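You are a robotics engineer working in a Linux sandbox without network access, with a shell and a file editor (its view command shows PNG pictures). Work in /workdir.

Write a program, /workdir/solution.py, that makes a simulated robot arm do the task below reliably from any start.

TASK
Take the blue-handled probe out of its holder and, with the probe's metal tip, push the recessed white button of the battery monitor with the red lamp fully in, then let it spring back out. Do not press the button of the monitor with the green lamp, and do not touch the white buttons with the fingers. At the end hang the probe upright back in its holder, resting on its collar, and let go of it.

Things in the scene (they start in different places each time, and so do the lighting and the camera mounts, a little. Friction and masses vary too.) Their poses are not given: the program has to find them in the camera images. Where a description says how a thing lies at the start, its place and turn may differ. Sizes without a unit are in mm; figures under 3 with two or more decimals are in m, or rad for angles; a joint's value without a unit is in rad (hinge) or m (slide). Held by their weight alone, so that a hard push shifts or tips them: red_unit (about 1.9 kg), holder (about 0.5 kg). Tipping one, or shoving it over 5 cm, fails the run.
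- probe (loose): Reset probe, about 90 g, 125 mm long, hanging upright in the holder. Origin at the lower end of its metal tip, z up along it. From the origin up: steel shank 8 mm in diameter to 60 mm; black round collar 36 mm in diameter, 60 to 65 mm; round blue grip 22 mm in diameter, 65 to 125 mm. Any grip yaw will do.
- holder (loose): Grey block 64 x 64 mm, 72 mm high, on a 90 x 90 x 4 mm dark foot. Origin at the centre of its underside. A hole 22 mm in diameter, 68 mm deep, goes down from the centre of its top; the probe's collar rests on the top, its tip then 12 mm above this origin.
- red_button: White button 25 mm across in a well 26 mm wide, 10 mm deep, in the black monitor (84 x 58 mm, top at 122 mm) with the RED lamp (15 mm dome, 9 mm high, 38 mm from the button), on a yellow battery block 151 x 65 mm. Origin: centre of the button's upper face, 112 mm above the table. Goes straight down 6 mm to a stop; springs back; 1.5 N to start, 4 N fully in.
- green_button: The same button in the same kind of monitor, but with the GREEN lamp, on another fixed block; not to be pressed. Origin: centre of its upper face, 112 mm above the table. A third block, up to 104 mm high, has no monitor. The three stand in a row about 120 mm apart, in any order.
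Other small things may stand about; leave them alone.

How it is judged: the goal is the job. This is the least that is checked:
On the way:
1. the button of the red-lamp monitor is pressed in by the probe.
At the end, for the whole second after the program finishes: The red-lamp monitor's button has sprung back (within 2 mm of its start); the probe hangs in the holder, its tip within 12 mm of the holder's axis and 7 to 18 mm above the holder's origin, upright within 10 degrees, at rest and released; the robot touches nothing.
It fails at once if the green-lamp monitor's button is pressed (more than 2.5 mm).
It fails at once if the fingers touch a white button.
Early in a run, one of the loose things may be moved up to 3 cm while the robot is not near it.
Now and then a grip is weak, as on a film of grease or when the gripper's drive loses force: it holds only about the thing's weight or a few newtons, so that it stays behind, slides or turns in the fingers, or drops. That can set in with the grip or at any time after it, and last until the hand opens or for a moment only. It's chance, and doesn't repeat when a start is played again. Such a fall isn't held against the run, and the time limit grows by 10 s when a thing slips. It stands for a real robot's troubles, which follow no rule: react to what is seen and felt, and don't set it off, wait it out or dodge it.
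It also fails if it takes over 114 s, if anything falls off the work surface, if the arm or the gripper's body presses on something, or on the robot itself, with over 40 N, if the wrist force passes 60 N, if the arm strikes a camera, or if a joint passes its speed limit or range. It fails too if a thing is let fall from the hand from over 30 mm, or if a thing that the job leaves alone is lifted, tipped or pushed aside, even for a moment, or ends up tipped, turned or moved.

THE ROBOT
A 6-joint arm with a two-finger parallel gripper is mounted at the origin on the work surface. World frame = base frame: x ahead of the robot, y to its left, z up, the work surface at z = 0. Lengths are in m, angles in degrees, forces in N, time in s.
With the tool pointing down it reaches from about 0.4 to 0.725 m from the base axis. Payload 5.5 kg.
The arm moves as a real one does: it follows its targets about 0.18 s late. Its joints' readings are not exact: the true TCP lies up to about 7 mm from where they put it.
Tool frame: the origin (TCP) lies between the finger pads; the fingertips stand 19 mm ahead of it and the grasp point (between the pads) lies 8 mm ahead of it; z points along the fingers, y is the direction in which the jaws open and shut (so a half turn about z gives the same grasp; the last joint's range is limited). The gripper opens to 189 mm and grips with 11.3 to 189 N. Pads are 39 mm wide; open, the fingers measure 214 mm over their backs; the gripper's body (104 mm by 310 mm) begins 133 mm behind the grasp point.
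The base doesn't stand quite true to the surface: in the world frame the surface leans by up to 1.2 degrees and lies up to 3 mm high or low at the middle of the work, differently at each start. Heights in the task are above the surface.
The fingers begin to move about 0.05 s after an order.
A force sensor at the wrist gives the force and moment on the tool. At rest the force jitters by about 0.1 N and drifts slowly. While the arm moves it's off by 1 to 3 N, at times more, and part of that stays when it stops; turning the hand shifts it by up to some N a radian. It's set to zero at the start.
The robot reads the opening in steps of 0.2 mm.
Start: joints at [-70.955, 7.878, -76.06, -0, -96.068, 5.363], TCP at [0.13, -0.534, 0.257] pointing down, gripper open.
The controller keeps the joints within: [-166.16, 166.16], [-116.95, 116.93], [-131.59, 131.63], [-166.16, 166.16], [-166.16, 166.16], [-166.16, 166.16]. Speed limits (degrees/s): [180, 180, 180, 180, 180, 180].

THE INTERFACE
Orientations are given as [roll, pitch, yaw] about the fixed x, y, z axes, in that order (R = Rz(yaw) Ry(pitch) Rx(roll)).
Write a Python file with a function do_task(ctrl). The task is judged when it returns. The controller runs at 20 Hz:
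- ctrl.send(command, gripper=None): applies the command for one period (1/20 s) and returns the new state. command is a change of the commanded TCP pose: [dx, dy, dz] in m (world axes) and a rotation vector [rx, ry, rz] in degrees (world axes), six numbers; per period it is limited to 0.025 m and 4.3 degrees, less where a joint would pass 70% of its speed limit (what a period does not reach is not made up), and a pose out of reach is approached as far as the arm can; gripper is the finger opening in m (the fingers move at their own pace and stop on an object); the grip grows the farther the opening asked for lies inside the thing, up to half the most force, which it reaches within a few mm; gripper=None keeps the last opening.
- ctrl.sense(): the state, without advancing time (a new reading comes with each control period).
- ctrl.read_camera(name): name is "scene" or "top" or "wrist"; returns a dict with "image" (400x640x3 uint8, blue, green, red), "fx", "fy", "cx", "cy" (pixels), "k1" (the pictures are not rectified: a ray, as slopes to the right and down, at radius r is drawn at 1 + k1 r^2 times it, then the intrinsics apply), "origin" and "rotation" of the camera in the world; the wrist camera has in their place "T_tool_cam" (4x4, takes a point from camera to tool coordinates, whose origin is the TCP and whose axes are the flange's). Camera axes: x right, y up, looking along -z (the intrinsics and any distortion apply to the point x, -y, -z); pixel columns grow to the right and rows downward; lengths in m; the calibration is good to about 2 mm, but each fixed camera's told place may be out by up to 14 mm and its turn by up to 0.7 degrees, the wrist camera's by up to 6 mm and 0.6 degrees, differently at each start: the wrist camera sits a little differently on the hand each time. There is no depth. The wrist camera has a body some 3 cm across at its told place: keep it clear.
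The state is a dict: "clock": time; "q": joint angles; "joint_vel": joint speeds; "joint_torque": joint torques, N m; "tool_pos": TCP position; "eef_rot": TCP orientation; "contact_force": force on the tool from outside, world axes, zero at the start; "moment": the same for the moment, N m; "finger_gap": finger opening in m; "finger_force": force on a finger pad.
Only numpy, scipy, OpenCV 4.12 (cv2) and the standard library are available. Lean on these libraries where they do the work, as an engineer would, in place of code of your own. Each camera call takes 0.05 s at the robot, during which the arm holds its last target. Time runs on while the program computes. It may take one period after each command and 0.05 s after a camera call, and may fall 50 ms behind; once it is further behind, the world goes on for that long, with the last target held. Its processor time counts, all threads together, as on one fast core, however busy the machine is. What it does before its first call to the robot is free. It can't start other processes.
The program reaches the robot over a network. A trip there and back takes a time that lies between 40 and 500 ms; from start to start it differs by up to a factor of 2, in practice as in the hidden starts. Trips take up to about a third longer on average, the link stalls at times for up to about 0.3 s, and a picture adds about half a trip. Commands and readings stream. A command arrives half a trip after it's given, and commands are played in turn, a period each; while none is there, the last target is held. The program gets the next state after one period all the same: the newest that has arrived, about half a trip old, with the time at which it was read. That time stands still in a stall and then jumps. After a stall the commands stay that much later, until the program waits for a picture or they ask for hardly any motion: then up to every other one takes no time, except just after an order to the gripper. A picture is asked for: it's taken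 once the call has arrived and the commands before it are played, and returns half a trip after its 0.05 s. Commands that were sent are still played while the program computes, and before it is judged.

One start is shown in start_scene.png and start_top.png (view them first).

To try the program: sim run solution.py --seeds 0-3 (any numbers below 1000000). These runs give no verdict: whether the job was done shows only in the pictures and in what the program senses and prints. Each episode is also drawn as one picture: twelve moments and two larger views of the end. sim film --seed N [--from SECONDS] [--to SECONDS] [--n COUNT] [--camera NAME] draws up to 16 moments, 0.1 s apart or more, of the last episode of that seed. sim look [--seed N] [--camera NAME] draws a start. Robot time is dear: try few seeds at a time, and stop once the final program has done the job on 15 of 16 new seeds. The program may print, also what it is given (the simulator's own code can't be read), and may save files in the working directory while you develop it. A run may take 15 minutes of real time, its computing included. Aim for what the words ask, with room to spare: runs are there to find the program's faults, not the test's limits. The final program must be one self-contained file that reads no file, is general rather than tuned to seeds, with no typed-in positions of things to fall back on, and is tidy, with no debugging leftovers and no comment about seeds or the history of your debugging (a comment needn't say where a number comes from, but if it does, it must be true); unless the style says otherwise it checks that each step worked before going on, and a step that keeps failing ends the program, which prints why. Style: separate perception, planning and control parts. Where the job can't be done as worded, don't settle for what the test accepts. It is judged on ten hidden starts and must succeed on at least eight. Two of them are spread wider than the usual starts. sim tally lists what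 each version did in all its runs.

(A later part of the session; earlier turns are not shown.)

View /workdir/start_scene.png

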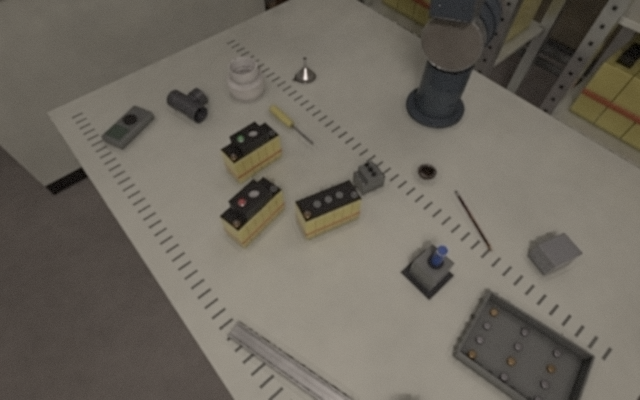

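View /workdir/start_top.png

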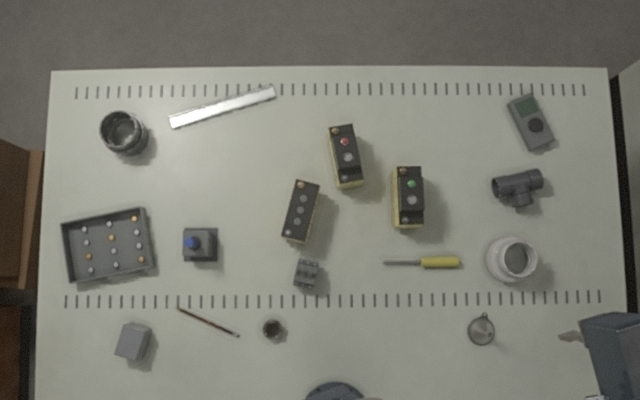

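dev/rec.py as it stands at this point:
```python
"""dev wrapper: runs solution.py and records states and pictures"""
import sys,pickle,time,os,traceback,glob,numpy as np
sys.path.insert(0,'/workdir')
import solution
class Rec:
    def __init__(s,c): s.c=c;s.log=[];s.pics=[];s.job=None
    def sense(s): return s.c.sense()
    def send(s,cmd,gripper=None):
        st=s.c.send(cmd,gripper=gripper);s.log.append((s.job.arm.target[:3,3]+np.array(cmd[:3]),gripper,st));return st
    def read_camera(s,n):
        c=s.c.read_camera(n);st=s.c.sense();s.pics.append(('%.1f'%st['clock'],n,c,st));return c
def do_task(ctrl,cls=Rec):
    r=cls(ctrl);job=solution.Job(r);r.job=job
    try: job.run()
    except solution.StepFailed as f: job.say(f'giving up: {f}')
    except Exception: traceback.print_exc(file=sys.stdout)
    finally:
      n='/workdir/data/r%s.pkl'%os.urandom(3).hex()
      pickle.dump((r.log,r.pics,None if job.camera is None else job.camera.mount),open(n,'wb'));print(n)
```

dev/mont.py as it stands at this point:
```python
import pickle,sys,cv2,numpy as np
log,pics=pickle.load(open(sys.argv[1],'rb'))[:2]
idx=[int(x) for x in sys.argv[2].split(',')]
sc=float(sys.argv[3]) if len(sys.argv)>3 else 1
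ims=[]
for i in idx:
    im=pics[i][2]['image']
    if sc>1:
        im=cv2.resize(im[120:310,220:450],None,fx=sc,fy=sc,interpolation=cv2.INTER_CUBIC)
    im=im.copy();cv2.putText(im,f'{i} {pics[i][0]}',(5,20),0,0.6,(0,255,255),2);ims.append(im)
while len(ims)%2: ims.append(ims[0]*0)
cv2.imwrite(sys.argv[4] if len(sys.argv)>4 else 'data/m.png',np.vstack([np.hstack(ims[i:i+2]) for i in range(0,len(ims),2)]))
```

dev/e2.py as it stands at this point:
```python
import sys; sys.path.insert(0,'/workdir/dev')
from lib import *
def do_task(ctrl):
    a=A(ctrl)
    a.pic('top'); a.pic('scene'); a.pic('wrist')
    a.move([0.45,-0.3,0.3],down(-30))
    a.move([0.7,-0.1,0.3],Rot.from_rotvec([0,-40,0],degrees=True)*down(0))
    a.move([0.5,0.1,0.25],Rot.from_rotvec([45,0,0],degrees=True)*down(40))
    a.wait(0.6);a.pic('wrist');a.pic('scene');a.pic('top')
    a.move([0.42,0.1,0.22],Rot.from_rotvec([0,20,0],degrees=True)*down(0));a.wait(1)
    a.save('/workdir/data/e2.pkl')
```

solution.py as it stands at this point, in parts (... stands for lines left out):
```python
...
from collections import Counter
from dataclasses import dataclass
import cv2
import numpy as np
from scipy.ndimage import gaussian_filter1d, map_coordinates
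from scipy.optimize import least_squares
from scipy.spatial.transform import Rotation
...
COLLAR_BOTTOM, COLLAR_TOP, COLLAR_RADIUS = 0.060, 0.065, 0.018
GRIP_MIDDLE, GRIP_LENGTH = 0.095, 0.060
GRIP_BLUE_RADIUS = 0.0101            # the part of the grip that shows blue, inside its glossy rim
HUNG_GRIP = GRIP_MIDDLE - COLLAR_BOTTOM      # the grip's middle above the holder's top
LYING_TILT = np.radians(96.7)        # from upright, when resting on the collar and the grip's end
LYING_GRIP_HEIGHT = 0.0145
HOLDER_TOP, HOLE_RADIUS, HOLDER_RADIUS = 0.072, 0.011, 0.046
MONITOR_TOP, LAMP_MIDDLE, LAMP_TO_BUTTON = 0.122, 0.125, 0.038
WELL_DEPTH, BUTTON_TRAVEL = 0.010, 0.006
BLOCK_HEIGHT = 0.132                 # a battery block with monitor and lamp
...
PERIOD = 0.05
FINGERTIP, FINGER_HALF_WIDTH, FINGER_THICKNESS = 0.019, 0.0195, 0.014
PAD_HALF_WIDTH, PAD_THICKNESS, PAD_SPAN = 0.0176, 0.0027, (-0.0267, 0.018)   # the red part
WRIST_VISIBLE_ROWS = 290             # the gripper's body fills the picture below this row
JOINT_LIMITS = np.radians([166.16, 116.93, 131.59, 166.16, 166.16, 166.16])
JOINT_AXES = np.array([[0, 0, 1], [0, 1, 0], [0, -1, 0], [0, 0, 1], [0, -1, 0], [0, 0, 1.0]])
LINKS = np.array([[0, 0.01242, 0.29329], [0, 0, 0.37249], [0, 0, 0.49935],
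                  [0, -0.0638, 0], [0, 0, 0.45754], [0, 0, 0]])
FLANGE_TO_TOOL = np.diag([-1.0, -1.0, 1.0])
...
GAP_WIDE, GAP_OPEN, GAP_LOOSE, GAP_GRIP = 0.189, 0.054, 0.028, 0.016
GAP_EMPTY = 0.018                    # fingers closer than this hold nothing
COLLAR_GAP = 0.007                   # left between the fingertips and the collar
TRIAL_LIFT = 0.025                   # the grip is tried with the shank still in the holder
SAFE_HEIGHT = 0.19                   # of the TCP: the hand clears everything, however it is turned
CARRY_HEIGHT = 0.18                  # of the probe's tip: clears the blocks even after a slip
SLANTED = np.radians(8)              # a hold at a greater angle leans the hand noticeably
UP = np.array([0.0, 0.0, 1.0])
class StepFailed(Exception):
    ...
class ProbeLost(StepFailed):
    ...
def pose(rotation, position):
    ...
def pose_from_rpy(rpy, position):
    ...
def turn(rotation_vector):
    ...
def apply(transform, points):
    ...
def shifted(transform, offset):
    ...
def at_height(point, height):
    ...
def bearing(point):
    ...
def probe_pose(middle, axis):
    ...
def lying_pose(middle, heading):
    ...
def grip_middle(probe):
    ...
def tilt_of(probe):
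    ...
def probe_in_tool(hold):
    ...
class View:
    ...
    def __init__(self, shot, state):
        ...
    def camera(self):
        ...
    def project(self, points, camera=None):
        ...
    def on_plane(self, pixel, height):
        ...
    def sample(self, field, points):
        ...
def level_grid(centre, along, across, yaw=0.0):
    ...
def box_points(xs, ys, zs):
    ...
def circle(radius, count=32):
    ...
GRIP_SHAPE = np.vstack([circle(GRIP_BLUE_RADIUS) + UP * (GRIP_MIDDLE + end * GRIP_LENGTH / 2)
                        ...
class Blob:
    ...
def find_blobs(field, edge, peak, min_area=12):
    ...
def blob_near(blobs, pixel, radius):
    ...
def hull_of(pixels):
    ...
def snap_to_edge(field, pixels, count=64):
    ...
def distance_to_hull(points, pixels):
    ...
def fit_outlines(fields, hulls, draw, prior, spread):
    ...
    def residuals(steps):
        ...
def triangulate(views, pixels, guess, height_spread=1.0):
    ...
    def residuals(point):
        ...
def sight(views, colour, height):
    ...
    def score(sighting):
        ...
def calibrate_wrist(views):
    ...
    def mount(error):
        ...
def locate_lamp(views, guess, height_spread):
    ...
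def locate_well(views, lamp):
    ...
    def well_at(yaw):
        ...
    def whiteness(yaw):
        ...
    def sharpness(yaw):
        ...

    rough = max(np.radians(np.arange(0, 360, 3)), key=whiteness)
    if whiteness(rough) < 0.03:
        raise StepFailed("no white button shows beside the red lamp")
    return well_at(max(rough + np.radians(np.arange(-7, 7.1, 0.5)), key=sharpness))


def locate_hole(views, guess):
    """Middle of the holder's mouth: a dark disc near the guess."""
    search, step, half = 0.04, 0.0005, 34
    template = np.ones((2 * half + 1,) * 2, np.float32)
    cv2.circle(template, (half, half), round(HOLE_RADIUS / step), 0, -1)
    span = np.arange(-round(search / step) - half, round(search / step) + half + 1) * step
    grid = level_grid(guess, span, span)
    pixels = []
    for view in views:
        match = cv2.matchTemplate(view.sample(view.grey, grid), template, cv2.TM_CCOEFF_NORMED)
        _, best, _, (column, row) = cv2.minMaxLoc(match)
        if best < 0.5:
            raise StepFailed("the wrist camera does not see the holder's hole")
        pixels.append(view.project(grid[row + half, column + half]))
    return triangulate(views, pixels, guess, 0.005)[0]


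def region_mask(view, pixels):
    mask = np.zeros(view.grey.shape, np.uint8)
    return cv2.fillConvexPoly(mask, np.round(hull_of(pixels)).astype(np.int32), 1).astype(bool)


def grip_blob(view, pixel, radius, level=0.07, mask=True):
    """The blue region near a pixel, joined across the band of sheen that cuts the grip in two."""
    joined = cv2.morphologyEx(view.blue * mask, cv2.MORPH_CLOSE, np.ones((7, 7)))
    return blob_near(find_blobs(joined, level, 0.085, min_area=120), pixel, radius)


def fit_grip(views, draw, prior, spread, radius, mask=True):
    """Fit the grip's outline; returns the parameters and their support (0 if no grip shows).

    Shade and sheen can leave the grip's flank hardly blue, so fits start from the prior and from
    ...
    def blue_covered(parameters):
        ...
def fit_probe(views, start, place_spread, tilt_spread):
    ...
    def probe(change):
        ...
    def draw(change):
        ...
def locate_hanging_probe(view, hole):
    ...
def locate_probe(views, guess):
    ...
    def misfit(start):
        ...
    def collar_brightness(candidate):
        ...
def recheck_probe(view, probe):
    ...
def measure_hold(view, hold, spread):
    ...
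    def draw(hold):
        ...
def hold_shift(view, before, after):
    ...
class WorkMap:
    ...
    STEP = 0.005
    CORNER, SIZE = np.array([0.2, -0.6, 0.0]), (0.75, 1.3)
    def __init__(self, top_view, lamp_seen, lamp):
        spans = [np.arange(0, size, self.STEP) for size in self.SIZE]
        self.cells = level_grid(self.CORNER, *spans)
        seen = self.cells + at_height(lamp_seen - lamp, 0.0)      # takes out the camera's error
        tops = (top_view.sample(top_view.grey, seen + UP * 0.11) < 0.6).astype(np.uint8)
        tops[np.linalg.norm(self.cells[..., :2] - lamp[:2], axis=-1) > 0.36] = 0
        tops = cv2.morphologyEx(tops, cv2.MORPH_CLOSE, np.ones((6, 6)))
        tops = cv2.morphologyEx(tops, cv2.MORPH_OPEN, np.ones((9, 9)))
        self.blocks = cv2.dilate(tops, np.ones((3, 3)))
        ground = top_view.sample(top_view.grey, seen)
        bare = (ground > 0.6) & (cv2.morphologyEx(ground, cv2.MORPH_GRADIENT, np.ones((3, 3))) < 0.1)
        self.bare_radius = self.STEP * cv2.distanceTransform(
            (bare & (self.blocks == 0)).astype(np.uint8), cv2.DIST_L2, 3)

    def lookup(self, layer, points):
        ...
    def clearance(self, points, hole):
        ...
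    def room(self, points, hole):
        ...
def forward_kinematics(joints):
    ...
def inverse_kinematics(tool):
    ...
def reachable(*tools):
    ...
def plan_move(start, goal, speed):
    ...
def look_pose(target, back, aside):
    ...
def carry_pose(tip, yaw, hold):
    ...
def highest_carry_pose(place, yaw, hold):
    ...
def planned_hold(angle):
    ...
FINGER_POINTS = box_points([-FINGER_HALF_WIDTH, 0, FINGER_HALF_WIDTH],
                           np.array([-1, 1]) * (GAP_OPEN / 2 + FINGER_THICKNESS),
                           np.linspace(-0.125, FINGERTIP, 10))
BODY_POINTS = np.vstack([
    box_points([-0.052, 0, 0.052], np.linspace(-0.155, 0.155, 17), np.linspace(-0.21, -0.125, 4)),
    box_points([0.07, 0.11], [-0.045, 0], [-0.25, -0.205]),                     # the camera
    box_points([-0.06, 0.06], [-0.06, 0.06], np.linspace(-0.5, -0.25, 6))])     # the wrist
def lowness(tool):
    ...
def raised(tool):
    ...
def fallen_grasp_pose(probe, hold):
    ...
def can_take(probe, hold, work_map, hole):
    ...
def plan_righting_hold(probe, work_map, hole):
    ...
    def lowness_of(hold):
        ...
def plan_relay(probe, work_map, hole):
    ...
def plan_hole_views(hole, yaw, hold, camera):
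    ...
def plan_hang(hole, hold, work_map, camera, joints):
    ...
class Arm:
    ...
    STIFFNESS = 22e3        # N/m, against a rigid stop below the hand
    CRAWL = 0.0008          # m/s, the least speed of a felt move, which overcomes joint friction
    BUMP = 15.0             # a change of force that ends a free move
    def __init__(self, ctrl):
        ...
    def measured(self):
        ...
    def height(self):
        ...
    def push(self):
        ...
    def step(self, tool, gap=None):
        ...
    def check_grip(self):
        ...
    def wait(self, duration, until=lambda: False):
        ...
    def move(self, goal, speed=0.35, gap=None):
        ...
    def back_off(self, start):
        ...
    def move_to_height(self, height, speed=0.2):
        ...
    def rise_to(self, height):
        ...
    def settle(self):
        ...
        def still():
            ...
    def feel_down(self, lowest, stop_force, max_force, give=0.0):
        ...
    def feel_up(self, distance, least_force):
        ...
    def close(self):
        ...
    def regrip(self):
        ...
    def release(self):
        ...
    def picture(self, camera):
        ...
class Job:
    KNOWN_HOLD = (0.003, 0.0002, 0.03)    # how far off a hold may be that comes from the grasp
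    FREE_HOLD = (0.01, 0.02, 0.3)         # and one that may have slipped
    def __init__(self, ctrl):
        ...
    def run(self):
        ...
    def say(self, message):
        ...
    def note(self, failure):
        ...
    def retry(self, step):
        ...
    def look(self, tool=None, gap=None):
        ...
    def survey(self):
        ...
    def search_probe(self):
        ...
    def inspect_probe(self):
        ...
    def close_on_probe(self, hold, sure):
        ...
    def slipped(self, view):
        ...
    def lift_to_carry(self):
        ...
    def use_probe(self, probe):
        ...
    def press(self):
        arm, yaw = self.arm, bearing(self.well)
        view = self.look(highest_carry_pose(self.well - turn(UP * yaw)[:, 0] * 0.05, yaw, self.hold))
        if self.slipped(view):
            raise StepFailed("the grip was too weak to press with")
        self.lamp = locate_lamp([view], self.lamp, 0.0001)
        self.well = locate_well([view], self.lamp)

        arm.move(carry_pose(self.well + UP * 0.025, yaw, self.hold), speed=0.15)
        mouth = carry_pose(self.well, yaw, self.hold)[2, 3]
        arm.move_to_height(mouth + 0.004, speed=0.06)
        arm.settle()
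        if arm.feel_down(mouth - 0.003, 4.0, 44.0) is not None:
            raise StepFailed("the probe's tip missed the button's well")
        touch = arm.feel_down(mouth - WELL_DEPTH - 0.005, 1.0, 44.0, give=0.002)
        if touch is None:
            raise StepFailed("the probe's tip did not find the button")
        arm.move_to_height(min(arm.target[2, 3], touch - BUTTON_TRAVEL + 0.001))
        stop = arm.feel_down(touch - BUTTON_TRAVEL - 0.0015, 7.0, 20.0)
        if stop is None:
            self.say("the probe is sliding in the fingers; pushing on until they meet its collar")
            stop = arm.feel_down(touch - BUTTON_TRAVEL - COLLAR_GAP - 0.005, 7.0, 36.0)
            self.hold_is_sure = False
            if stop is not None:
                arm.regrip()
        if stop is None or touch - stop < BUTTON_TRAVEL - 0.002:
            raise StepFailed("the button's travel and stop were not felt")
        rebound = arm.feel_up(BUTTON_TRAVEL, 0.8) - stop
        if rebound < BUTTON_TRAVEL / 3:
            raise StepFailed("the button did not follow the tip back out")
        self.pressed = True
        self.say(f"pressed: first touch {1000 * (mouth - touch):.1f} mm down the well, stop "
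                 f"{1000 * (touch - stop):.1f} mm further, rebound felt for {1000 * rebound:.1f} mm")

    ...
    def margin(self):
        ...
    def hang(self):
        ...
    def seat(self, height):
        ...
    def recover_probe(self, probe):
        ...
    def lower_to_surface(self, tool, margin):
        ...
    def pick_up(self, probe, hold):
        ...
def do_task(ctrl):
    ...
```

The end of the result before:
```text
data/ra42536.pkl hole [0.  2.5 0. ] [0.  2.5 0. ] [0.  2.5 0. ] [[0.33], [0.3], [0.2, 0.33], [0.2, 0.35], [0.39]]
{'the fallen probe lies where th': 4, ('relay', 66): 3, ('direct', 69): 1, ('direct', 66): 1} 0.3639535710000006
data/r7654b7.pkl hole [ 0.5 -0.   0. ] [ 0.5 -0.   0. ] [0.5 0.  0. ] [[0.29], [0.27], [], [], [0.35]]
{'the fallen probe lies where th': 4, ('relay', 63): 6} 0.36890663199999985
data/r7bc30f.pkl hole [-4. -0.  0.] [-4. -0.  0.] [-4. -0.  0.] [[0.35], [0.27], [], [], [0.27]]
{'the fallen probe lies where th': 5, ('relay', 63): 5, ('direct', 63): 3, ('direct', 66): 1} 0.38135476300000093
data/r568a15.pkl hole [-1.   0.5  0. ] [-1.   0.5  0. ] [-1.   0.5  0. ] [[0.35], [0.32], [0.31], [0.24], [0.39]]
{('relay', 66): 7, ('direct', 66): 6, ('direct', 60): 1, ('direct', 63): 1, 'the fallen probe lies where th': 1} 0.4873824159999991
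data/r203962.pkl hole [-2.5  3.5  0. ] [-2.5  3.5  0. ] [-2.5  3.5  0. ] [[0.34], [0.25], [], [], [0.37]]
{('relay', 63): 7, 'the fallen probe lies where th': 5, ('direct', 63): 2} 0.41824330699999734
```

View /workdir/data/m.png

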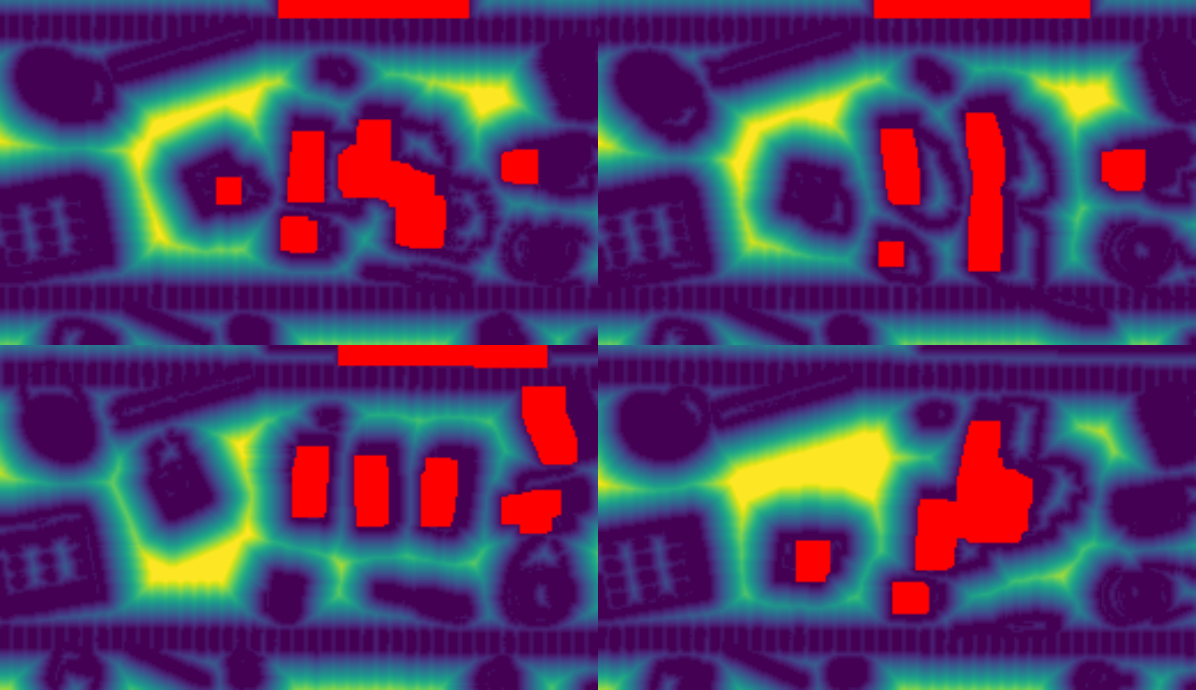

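```bash
cd /workdir; cat > dev/t6.py <<'E'
import sys,pickle,time;sys.path.insert(0,'/workdir')
from solution import *
np.set_printoptions(suppress=True,linewidth=200,precision=1)
rows=[[],[],[],[]]
for f in sys.argv[1:]:
    log,pics,m=pickle.load(open(f,'rb'))
    V=[View(p[2],p[3]) for p in pics[:11]]
    for v in V[2:]: v.mount=m
    ls=sight(V[:2],'red',.125);l=locate_lamp(V[2:4],ls,1)
    p=locate_probe(V[4:6],sight(V[:2],'blue',.107));hole=apply(p,UP*.06)
    sp=np.arange(-.025,.025,.00025)[::-1]
    def show(v,c,est,r,row):
        im=cv2.cvtColor(np.clip(v.sample(v.grey,level_grid(c,sp,sp))*300,0,255).astype(np.uint8),cv2.COLOR_GRAY2BGR)
        o=(c-est)/.00025+100
        for a in np.arange(0,6.28,.2): cv2.circle(im,(int(o[1]+r/.00025*np.cos(a)),int(o[0]+r/.00025*np.sin(a))),1,(0,255,0))
        cv2.circle(im,(100,100),2,(0,0,255));rows[row].append(im)
    for k,i in enumerate((7,9)):
        try: h=locate_hole([V[i]],hole)
        except StepFailed: h=hole
        print(f,(h-hole)*1e3);show(V[i],hole,h,.011,k)
    for k,i in enumerate((2,8)):
        ll=locate_lamp([V[i]],l,.0001);w=locate_well([V[i]],ll);show(V[i],w,w,.013,2+k)
cv2.imwrite('/workdir/data/m.png',np.vstack([np.hstack(r) for r in rows]))
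E
python3 dev/t6.py data/ra42536.pkl data/r7654b7.pkl data/r7bc30f.pkl data/r568a15.pkl data/r203962.pkl
```

View /workdir/data/m.png

```text
data/ra42536.pkl [-1.   0.5  0. ]
data/ra42536.pkl [0.  2.5 0. ]
data/r7654b7.pkl [-1.  0.  0.]
data/r7654b7.pkl [-0.5  0.   0. ]
data/r7bc30f.pkl [-3.5  0.5  0. ]
data/r7bc30f.pkl [-4.   0.5  0. ]
data/r568a15.pkl [-1. -0.  0.]
data/r568a15.pkl [-1. -0.  0.]
data/r203962.pkl [-1.   2.5  0. ]
data/r203962.pkl [-2.5  3.   0. ]
```

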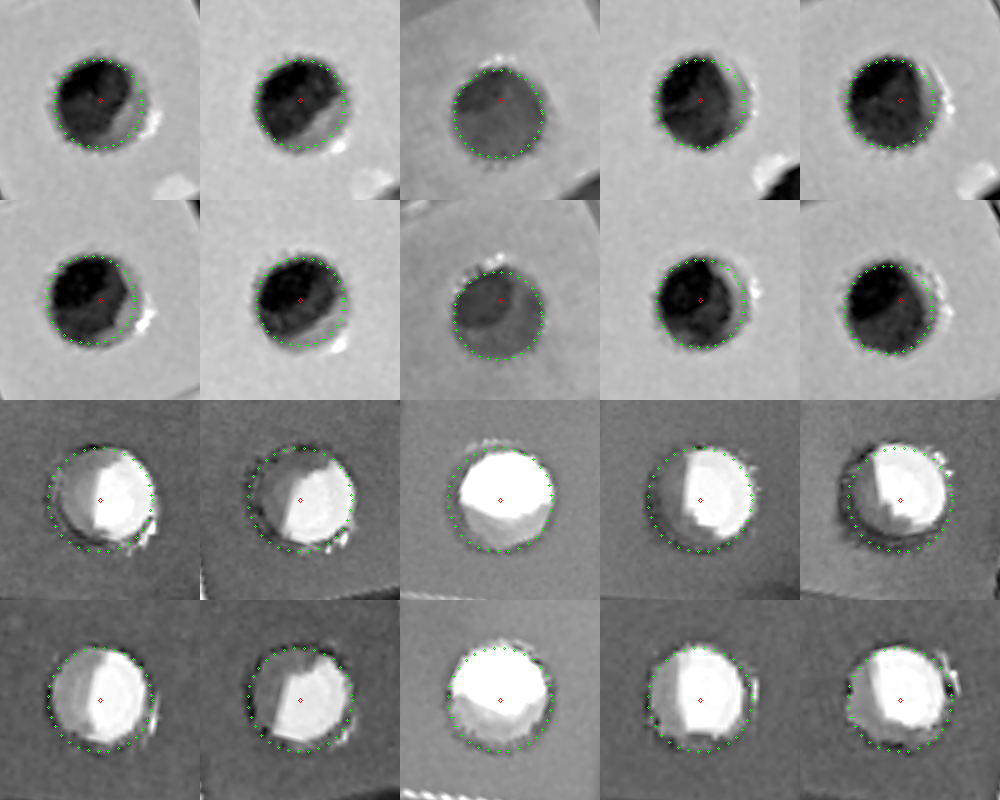

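```bash
cd /workdir; python3 - <<'E'
s=open('solution.py').read()
def rep(a,b):
    global s
    assert s.count(a)==1,(s.count(a),a)
    s=s.replace(a,b)
def between(a,b,new):
    global s
    i=s.index(a);j=s.index(b,i) if b else len(s);s=s[:i]+new+s[j:]
between('def locate_hole','def region_mask','''def locate_hole(views, guess):
    """Middle of the holder's mouth: a dark disc near the guess."""
    step, half = 0.0005, 34
    template = np.ones((2 * half + 1,) * 2, np.float32)
    cv2.circle(template, (half, half), round(HOLE_RADIUS / step), 0, -1)

    def best_match(view, centre, search, levels):
        span = np.arange(-round(search / step) - half, round(search / step) + half + 1) * step
        grid = level_grid(centre, span, span)
        patch = np.clip(view.sample(view.grey, grid), *levels).astype(np.float32)
        _, score, _, (column, row) = cv2.minMaxLoc(cv2.matchTemplate(patch, template, cv2.TM_CCOEFF_NORMED))
        if score < 0.5:
            raise StepFailed("the wrist camera does not see the holder's hole")
        return grid[row + half, column + half]

    pixels = []
    for view in views:
        rough = best_match(view, guess, 0.04, (0.0, 0.8))
        top = np.median(view.sample(view.grey, rough + circle(HOLE_RADIUS + 0.005)))
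        pixels.append(view.project(best_match(view, rough, 0.004, (0.8 * top, top))))   # lit wall too
    hole, error = triangulate(views, pixels, guess, 0.005)
    if error > 3:
        raise StepFailed("the pictures of the holder's hole disagree")
    return hole


''')
rep('''seen + UP * 0.11) < 0.6)''','''seen + UP * 0.11) < 0.55)''')
rep('''        self.blocks = cv2.dilate(tops, np.ones((3, 3)))
''','''        _, labels, stats, _ = cv2.connectedComponentsWithStats(tops)
        long_enough = stats[:, [cv2.CC_STAT_WIDTH, cv2.CC_STAT_HEIGHT]].max(axis=1) * self.STEP > 0.125
        self.blocks = cv2.dilate(tops * long_enough[labels], np.ones((3, 3)))
''')
rep('''        self.lamp = locate_lamp([view], self.lamp, 0.0001)
        self.well = locate_well([view], self.lamp)
''','''        lamp = locate_lamp([view], self.lamp, 0.0001)
        moved = np.linalg.norm(lamp - self.lamp) > 0.003
        self.lamp, self.well = lamp, locate_well([view], lamp) if moved else self.well + lamp - self.lamp
''')
open('solution.py','w').write(s)
E
python3 dev/t6.py data/ra42536.pkl data/r7654b7.pkl data/r7bc30f.pkl data/r568a15.pkl data/r203962.pkl; cp data/m.png data/m2.png; python3 dev/t5.py data/ra42536.pkl data/r7654b7.pkl data/r7bc30f.pkl data/r568a15.pkl | grep -v hole
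cat > dev/fault.py <<'E'
"""dev only: inject a loose grip once, when cond(job, target) first holds"""
import sys; sys.path.insert(0,'/workdir/dev')
import rec, numpy as np
def make(cond,gap,periods):
    class F(rec.Rec):
        left=None
        def send(s,cmd,gripper=None):
            j=s.job
            if s.left is None and j.arm.holding and cond(j,j.arm.target[:3,3]):
                s.left=periods;gripper=gap;print('   INJECT at',j.arm.state['clock'],j.arm.target[:3,3])
            elif s.left is not None and s.left>0:
                s.left-=1
                if s.left==0 and gripper is None and j.arm.holding: gripper=0.016
            return super().send(cmd,gripper)
    return lambda ctrl: rec.do_task(ctrl,F)
E
cat > dev/fA.py <<'E'
import sys; sys.path.insert(0,'/workdir/dev')
from fault import *
do_task=make(lambda j,p: np.linalg.norm((p-j.hole)[:2])>0.07,0.026,10)
E
time sim run dev/fA.py --seeds 3,5
```

View /workdir/data/m2.png

```text
data/ra42536.pkl [-0.5  0.5  0. ]
data/ra42536.pkl [-1.  2.  0.]
data/r7654b7.pkl [-1.5  0.5  0. ]
data/r7654b7.pkl [-1.   0.5  0. ]
data/r7bc30f.pkl [-4. -1.  0.]
data/r7bc30f.pkl [-3.5  0.   0. ]
data/r568a15.pkl [-1.5  0.   0. ]
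data/r568a15.pkl [-2.   0.5  0. ]
data/r203962.pkl [-1.5  2.5  0. ]
data/r203962.pkl [-3.  3.  0.]
{('relay', 63): 4, 'the fallen probe lies where th': 4, ('direct', 63): 1, ('direct', 66): 1, ('direct', 69): 1} 0.35563256500000007
{'the fallen probe lies where th': 5, ('relay', 63): 8} 0.5027275969999998
{'the fallen probe lies where th': 5, ('relay', 63): 5, ('direct', 63): 3, ('direct', 66): 1} 0.3389584570000004
{('relay', 66): 7, ('direct', 66): 3, ('direct', 63): 5, ('direct', 60): 1, 'the fallen probe lies where th': 1} 0.5589230649999983
seed 3: ran (86.54 s, 1.54 s of it while the program computed)
  peaks (forces smoothed over 0.04 s; joint_speed as a share of its limit): {'wrist_N': 27.82, 'joint_speed': 0.48}
  printed:
    [  5.8 s] red button's well at [ 0.6151 -0.1518  0.1242]
    [  9.6 s] probe's grip at [0.5324 0.2356 0.11  ], 1 degrees from upright
    [ 12.6 s] holding the probe, 1 degrees to the fingers
       INJECT at 15.5083 [0.53984019 0.15308588 0.27099106]
    [ 17.3 s] the probe slipped out of the fingers
    [ 21.6 s] probe's grip at [0.4981 0.0931 0.0107], 87 degrees from upright
    [ 30.1 s] the hand ran into something
    [ 35.3 s] probe's grip at [0.4978 0.0932 0.0111], 87 degrees from upright
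    [ 44.0 s] the hand ran into something
    [ 49.3 s] probe's grip at [0.499  0.0924 0.0179], 58 degrees from upright
    [ 57.6 s] the wrist camera does not see the probe's grip between the fingers
    [ 62.8 s] probe's grip at [0.4977 0.0924 0.0165], 58 degrees from upright
    [ 71.2 s] the wrist camera does not see the probe's grip between the fingers
    [ 76.3 s] probe's grip at [0.4971 0.0918 0.0189], 56 degrees from upright
    [ 84.8 s] giving up: the wrist camera does not see the probe's grip between the fingers
    /workdir/data/rd6087c.pkl
seed 5: ran (111.3 s, 1.45 s of it while the program computed)
  peaks (forces smoothed over 0.04 s; joint_speed as a share of its limit): {'wrist_N': 24.93, 'joint_speed': 0.42}
  printed:
    [  7.0 s] red button's well at [ 0.517  -0.0353  0.1231]
    [ 11.0 s] probe's grip at [0.4779 0.2577 0.1151], 0 degrees from upright
    [ 14.4 s] holding the probe, 0 degrees to the fingers
       INJECT at 17.4083 [0.47517947 0.18770989 0.27098795]
    [ 19.3 s] the probe slipped out of the fingers
    [ 24.0 s] probe's grip at [0.4761 0.065  0.0103], 91 degrees from upright
    [ 32.8 s] holding the probe, 97 degrees to the fingers
    [ 52.9 s] holding the probe, 65 degrees to the fingers
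    [ 72.0 s] let go of the probe in the holder, its collar felt to rest
    [ 79.2 s] holding the probe, 0 degrees to the fingers
    [ 96.2 s] pressed: first touch 7.5 mm down the well, stop 6.0 mm further, rebound felt for 5.5 mm
    [107.3 s] let go of the probe in the holder, its collar felt to rest
    [109.7 s] done: the button was pressed and the probe hangs in its holder
    /workdir/data/ra74c02.pkl
seed 3 drawn, picture: /workdir/pics/film_12_3.png
seed 5 drawn, picture: /workdir/pics/film_12_5.png
2 run

real	6m4.952s
user	0m0.074s
sys	0m0.038s
```

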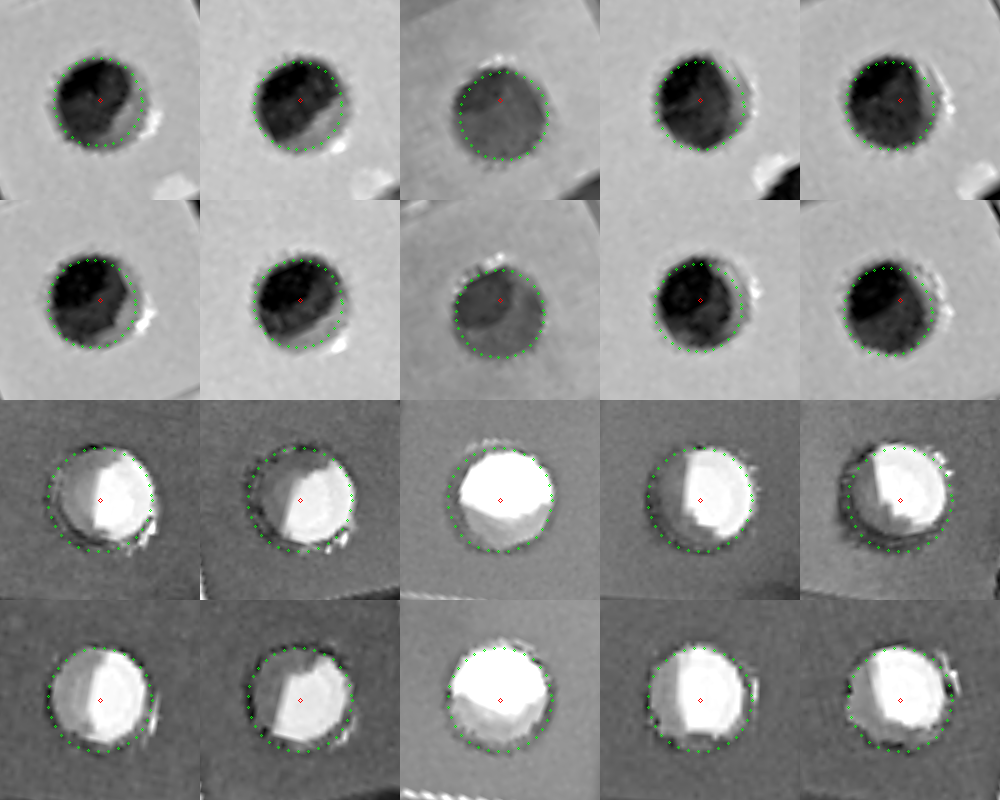

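```bash
cd /workdir; python3 - <<'E'
import pickle,numpy as np
for f in ('rd6087c','ra74c02'):
    log,pics,m=pickle.load(open(f'data/{f}.pkl','rb'));print([(i,p[0],p[1][0]) for i,p in enumerate(pics)])
E
python3 dev/mont.py data/rd6087c.pkl 9,10,11,17,20,21; python3 dev/mont.py data/ra74c02.pkl 9,11,12,13,14,15,16,17 1 data/m2.png
```

View /workdir/data/m.png

View /workdir/data/m2.png

View /workdir/pics/film_12_5.png

```text
[(0, '0.5', 't'), (1, '1.0', 's'), (2, '4.2', 'w'), (3, '5.8', 'w'), (4, '8.1', 'w'), (5, '9.6', 'w'), (6, '12.6', 'w'), (7, '14.0', 'w'), (8, '18.2', 'w'), (9, '20.0', 'w'), (10, '21.6', 'w'), (11, '25.4', 'w'), (12, '30.9', 'w'), (13, '33.8', 'w'), (14, '35.3', 'w'), (15, '39.1', 'w'), (16, '44.9', 'w'), (17, '47.7', 'w'), (18, '49.3', 'w'), (19, '52.8', 'w'), (20, '56.0', 'w'), (21, '58.5', 'w'), (22, '61.1', 'w'), (23, '62.8', 'w'), (24, '66.2', 'w'), (25, '69.4', 'w'), (26, '72.1', 'w'), (27, '74.7', 'w'), (28, '76.3', 'w'), (29, '79.9', 'w'), (30, '83.1', 'w')]
[(0, '0.8', 't'), (1, '1.5', 's'), (2, '5.0', 'w'), (3, '7.0', 'w'), (4, '9.2', 'w'), (5, '11.0', 'w'), (6, '14.4', 'w'), (7, '16.0', 'w'), (8, '20.4', 'w'), (9, '22.2', 'w'), (10, '24.0', 'w'), (11, '27.8', 'w'), (12, '32.8', 'w'), (13, '47.3', 'w'), (14, '52.9', 'w'), (15, '57.9', 'w'), (16, '59.8', 'w'), (17, '75.9', 'w'), (18, '79.2', 'w'), (19, '80.9', 'w'), (20, '84.3', 'w'), (21, '99.0', 'w'), (22, '109.7', 'w')]
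```

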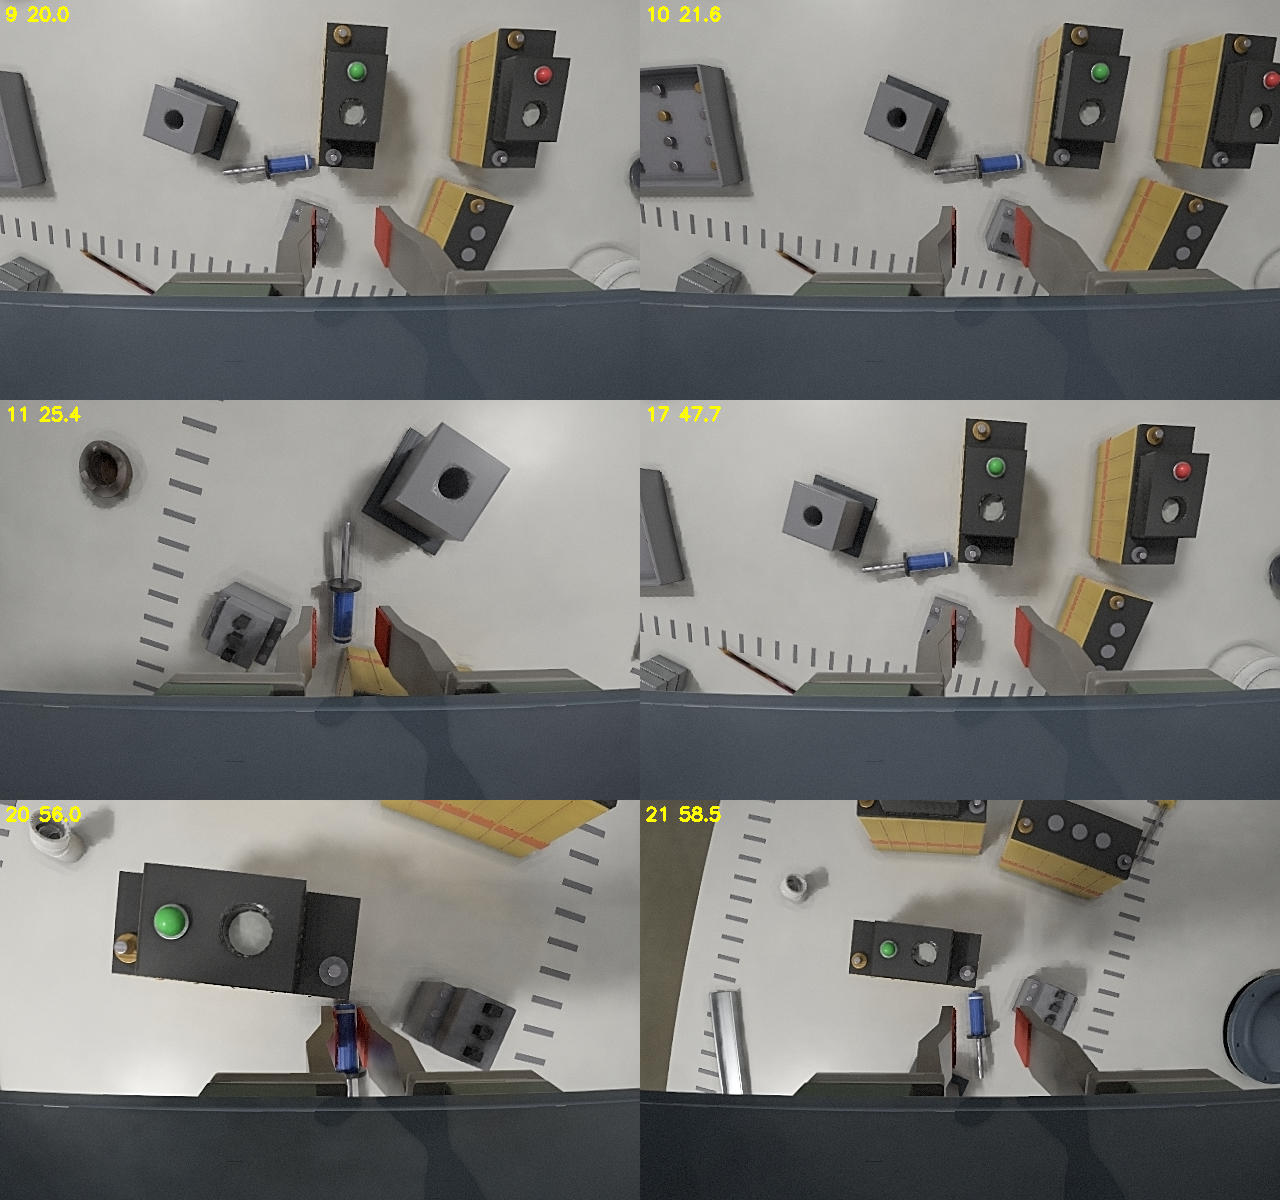

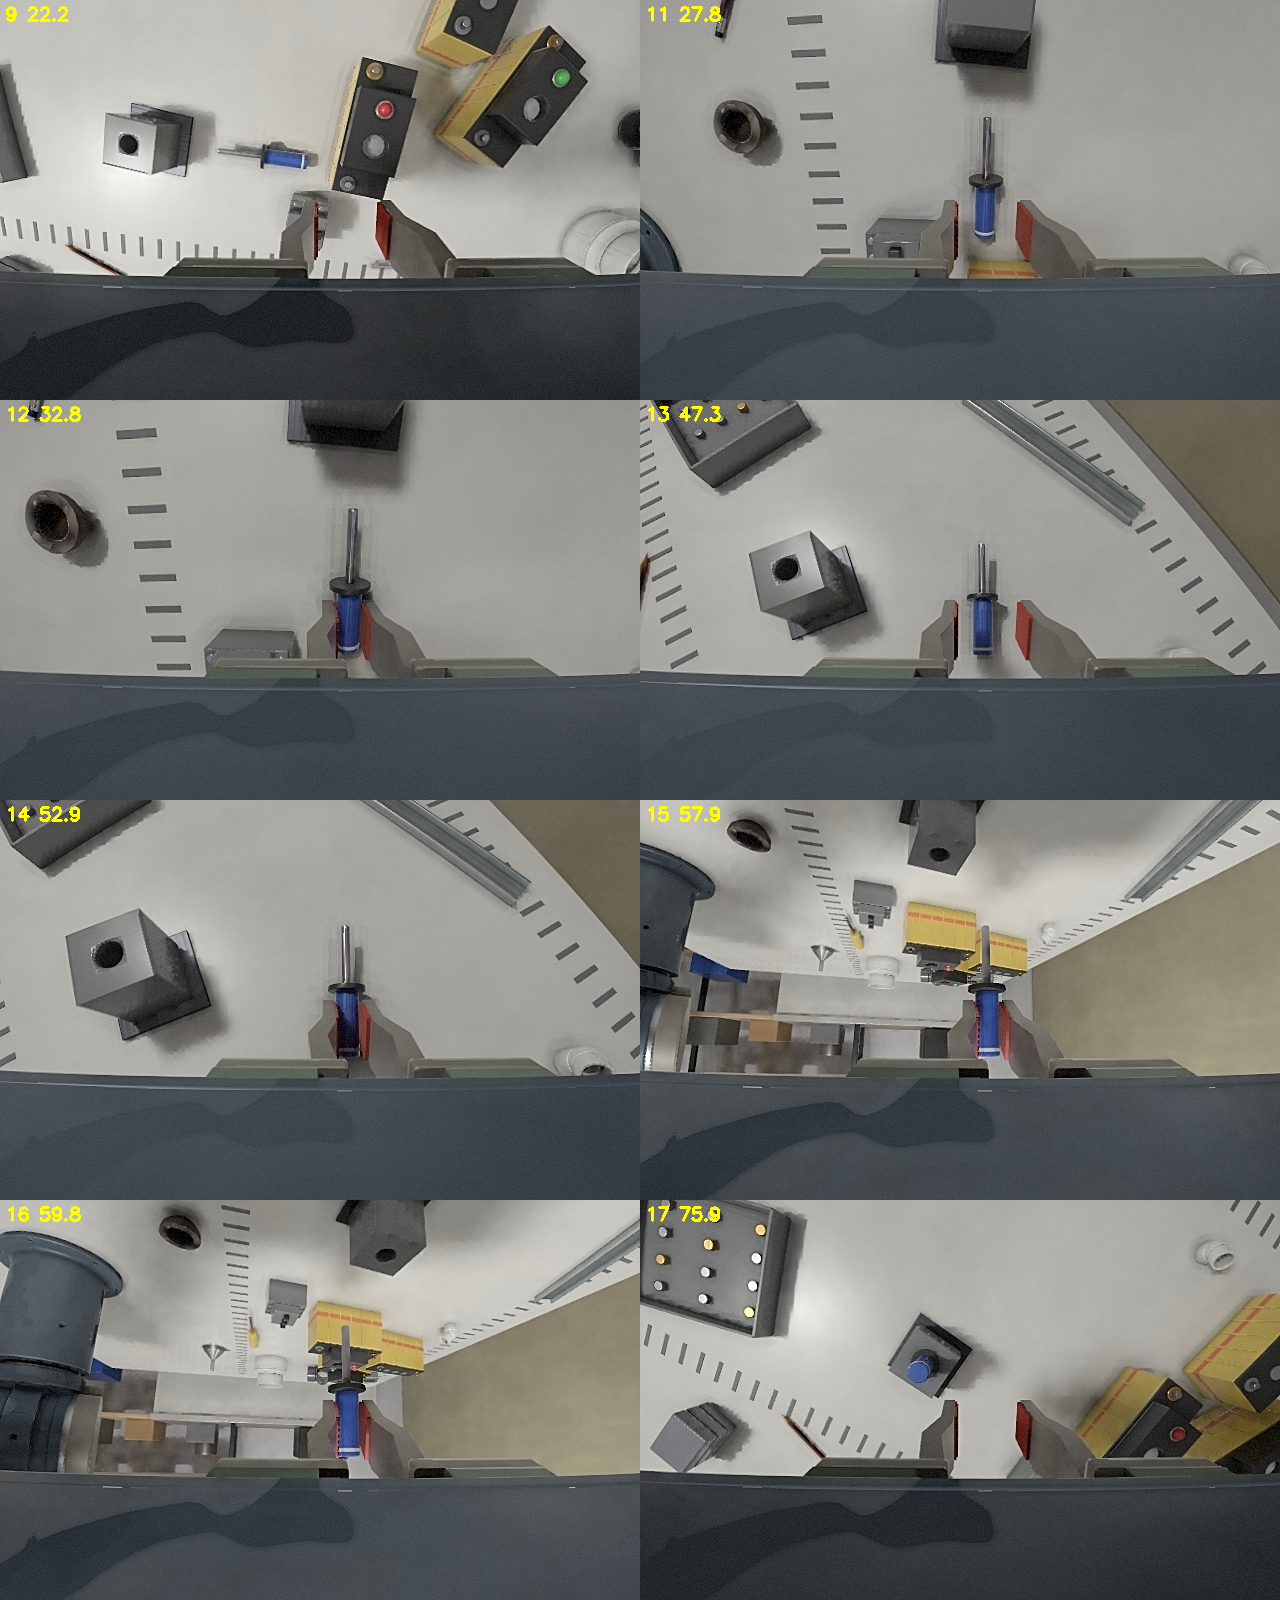

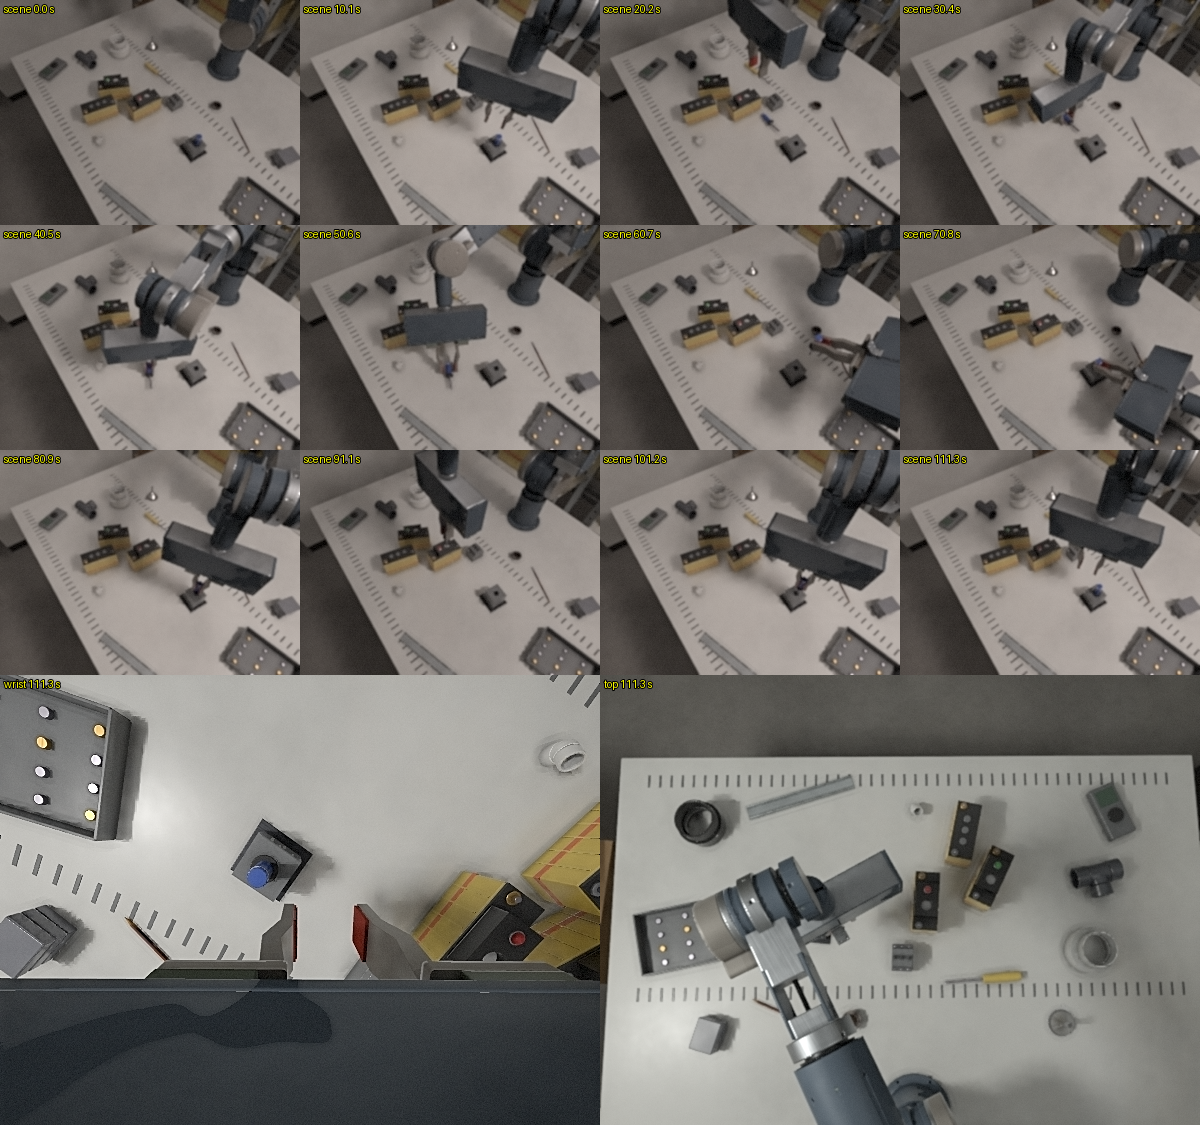

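```bash
cd /workdir; cat > dev/t7.py <<'E'
import sys,pickle,time;sys.path.insert(0,'/workdir')
from solution import *
np.set_printoptions(suppress=True,linewidth=200,precision=1)
ims=[]
for f,g,hd,sets in(('rd6087c',[.498,.093,.015],-1.45,((9,10,11),)),('ra74c02',[.476,.065,.015],-1.55,((9,10,11),)),('r203962',[.595,.309,.022],.41,((13,14),)),('r203419',[.6226,.498,.014],1.13,((13,14),))):
    log,pics,m=pickle.load(open(f'data/{f}.pkl','rb'))
    for ii in sets:
        V=[View(pics[i][2],pics[i][3]) for i in ii]
        for v in V: v.mount=m
        p0=locate_probe(V[:2],np.array(g));hd=bearing(p0[:3,2]);g=grip_middle(p0)
        def draw(x):
            P=lying_pose(x[:3],x[3])
            return [v.project(apply(P,np.vstack([circle(x[4])+UP*.065,circle(x[4])+UP*x[5+k]]))) for k,v in enumerate(V)]
        x0=np.r_[g,hd,.0101,[.121]*len(V)]
        x,s=fit_outlines([v.blue for v in V],draw(x0),draw,x0,[.01,.01,.01,.1,.001]+[.005]*len(V))
        P=lying_pose(x[:3],x[3])
        print(f,x*1e3,s,[round(float(P[:3,2]@(v.camera[:3,3]-x[:3])/np.linalg.norm(v.camera[:3,3]-x[:3])),2) for v in V])
        for v,i,d in zip(V,ii,draw(x)):
            x0,y0=(d.mean(0)-40).astype(int);im=cv2.resize(pics[i][2]['image'][y0:y0+80,x0:x0+80],None,fx=3.5,fy=3.5,interpolation=cv2.INTER_CUBIC)
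            for p in np.vstack([hull_of(d),v.project(apply(P,circle(.018)+UP*.0625))]): cv2.circle(im,tuple(((p-[x0,y0]+.5)*3.5).astype(int)),1,(0,255,0))
            ims.append(im)
cv2.imwrite('data/m.png',np.vstack([np.hstack(ims[:5]),np.hstack(ims[5:10])]))
E
python3 dev/t7.py;  python3 - <<'E'
import pickle,numpy as np
np.set_printoptions(suppress=True,linewidth=200)
log,pics,m=pickle.load(open('data/rd6087c.pkl','rb'))
for p,g,s in log[::3]:
    t=s['clock']
    if 26.5<t<30.3: print('%.2f'%t,(p[2]*1e3).round(2),((s['tool_pos'])*1e3).round(2),s['contact_force'].round(1))
E
```

View /workdir/data/m.png

```text
rd6087c [  500.     90.8    19.  -1273.5     9.3   121.1   120.4   110. ] 0.84375 [-0.01, -0.25, -0.43]
ra74c02 [  477.1    60.3    19.8 -1597.1     9.4   119.4   118.4   117. ] 0.90625 [-0.03, -0.27, -0.42]
r203962 [595.3 308.7  22.5 411.3   9.9 125.7 124.9] 1.0 [0.06, 0.04]
r203419 [ 622.6  498.    12.2 1142.     9.7  125.5  125.1] 1.0 [-0.03, 0.08]
26.52 24.68 [499.55  94.66  34.28] [-2.1 -1.8 -1.4]
26.75 24.68 [499.45  94.62  25.73] [-0.9 -1.4 -0.6]
26.90 24.68 [499.61  94.67  25.3 ] [-1.2 -1.5 -0.4]
26.99 24.18 [499.62  94.67  25.23] [-0.8 -1.5 -0.1]
27.19 23.11 [499.6   94.66  25.16] [-1.1 -1.5 -0.2]
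27.34 22.99 [499.58  94.67  25.04] [-1.1 -1.5 -0.2]
27.50 22.42 [499.58  94.66  24.18] [-1.1 -1.2 -0.8]
27.65 21.67 [499.43  94.95  23.58] [-1.2 -1.5 -0.7]
27.80 21.38 [499.44  94.98  23.34] [-1.1 -1.5 -0.2]
27.89 21.18 [499.45  95.    23.02] [-1.  -1.6 -0.4]
28.09 20.24 [499.43  94.98  22.12] [-1.2 -1.5 -0.4]
28.19 19.91 [499.43  94.98  21.87] [-1.  -1.6 -0.2]
28.34 20.9 [499.45  94.98  21.7 ] [-2.5 -1.4  3.8]
28.55 31.87 [499.49  95.    21.59] [-8.5 -1.5 21.3]
28.66 22.73 [499.51  95.    21.58] [-10.1  -1.7  25.6]
28.84 20.41 [499.45  94.99  21.6 ] [-0.3  0.5 18.4]
28.98 30.52 [496.25  94.03  22.45] [-2.1 -1.8  0.2]
29.12 50.07 [496.93  94.24  22.44] [-1.4 -1.9 -0.1]
29.23 75.87 [499.19  94.91  22.44] [-0.5 -1.2 -0.3]
29.42 104.83 [497.09  94.3   26.76] [-1.2 -1.7 -1.5]
29.57 133.79 [498.29  94.65  45.89] [-1.2  0.  -0.8]
29.70 159.61 [499.15  94.92  67.58] [-1.2 -1.  -1.3]
29.83 179.14 [499.27  94.97  91.32] [-0.5 -1.3 -1.6]
30.02 189.26 [499.43  95.03 127.69] [-1.6 -0.6  1.2]
30.18 190.0 [499.48  95.04 155.07] [-1.1 -1.6  0.3]
```

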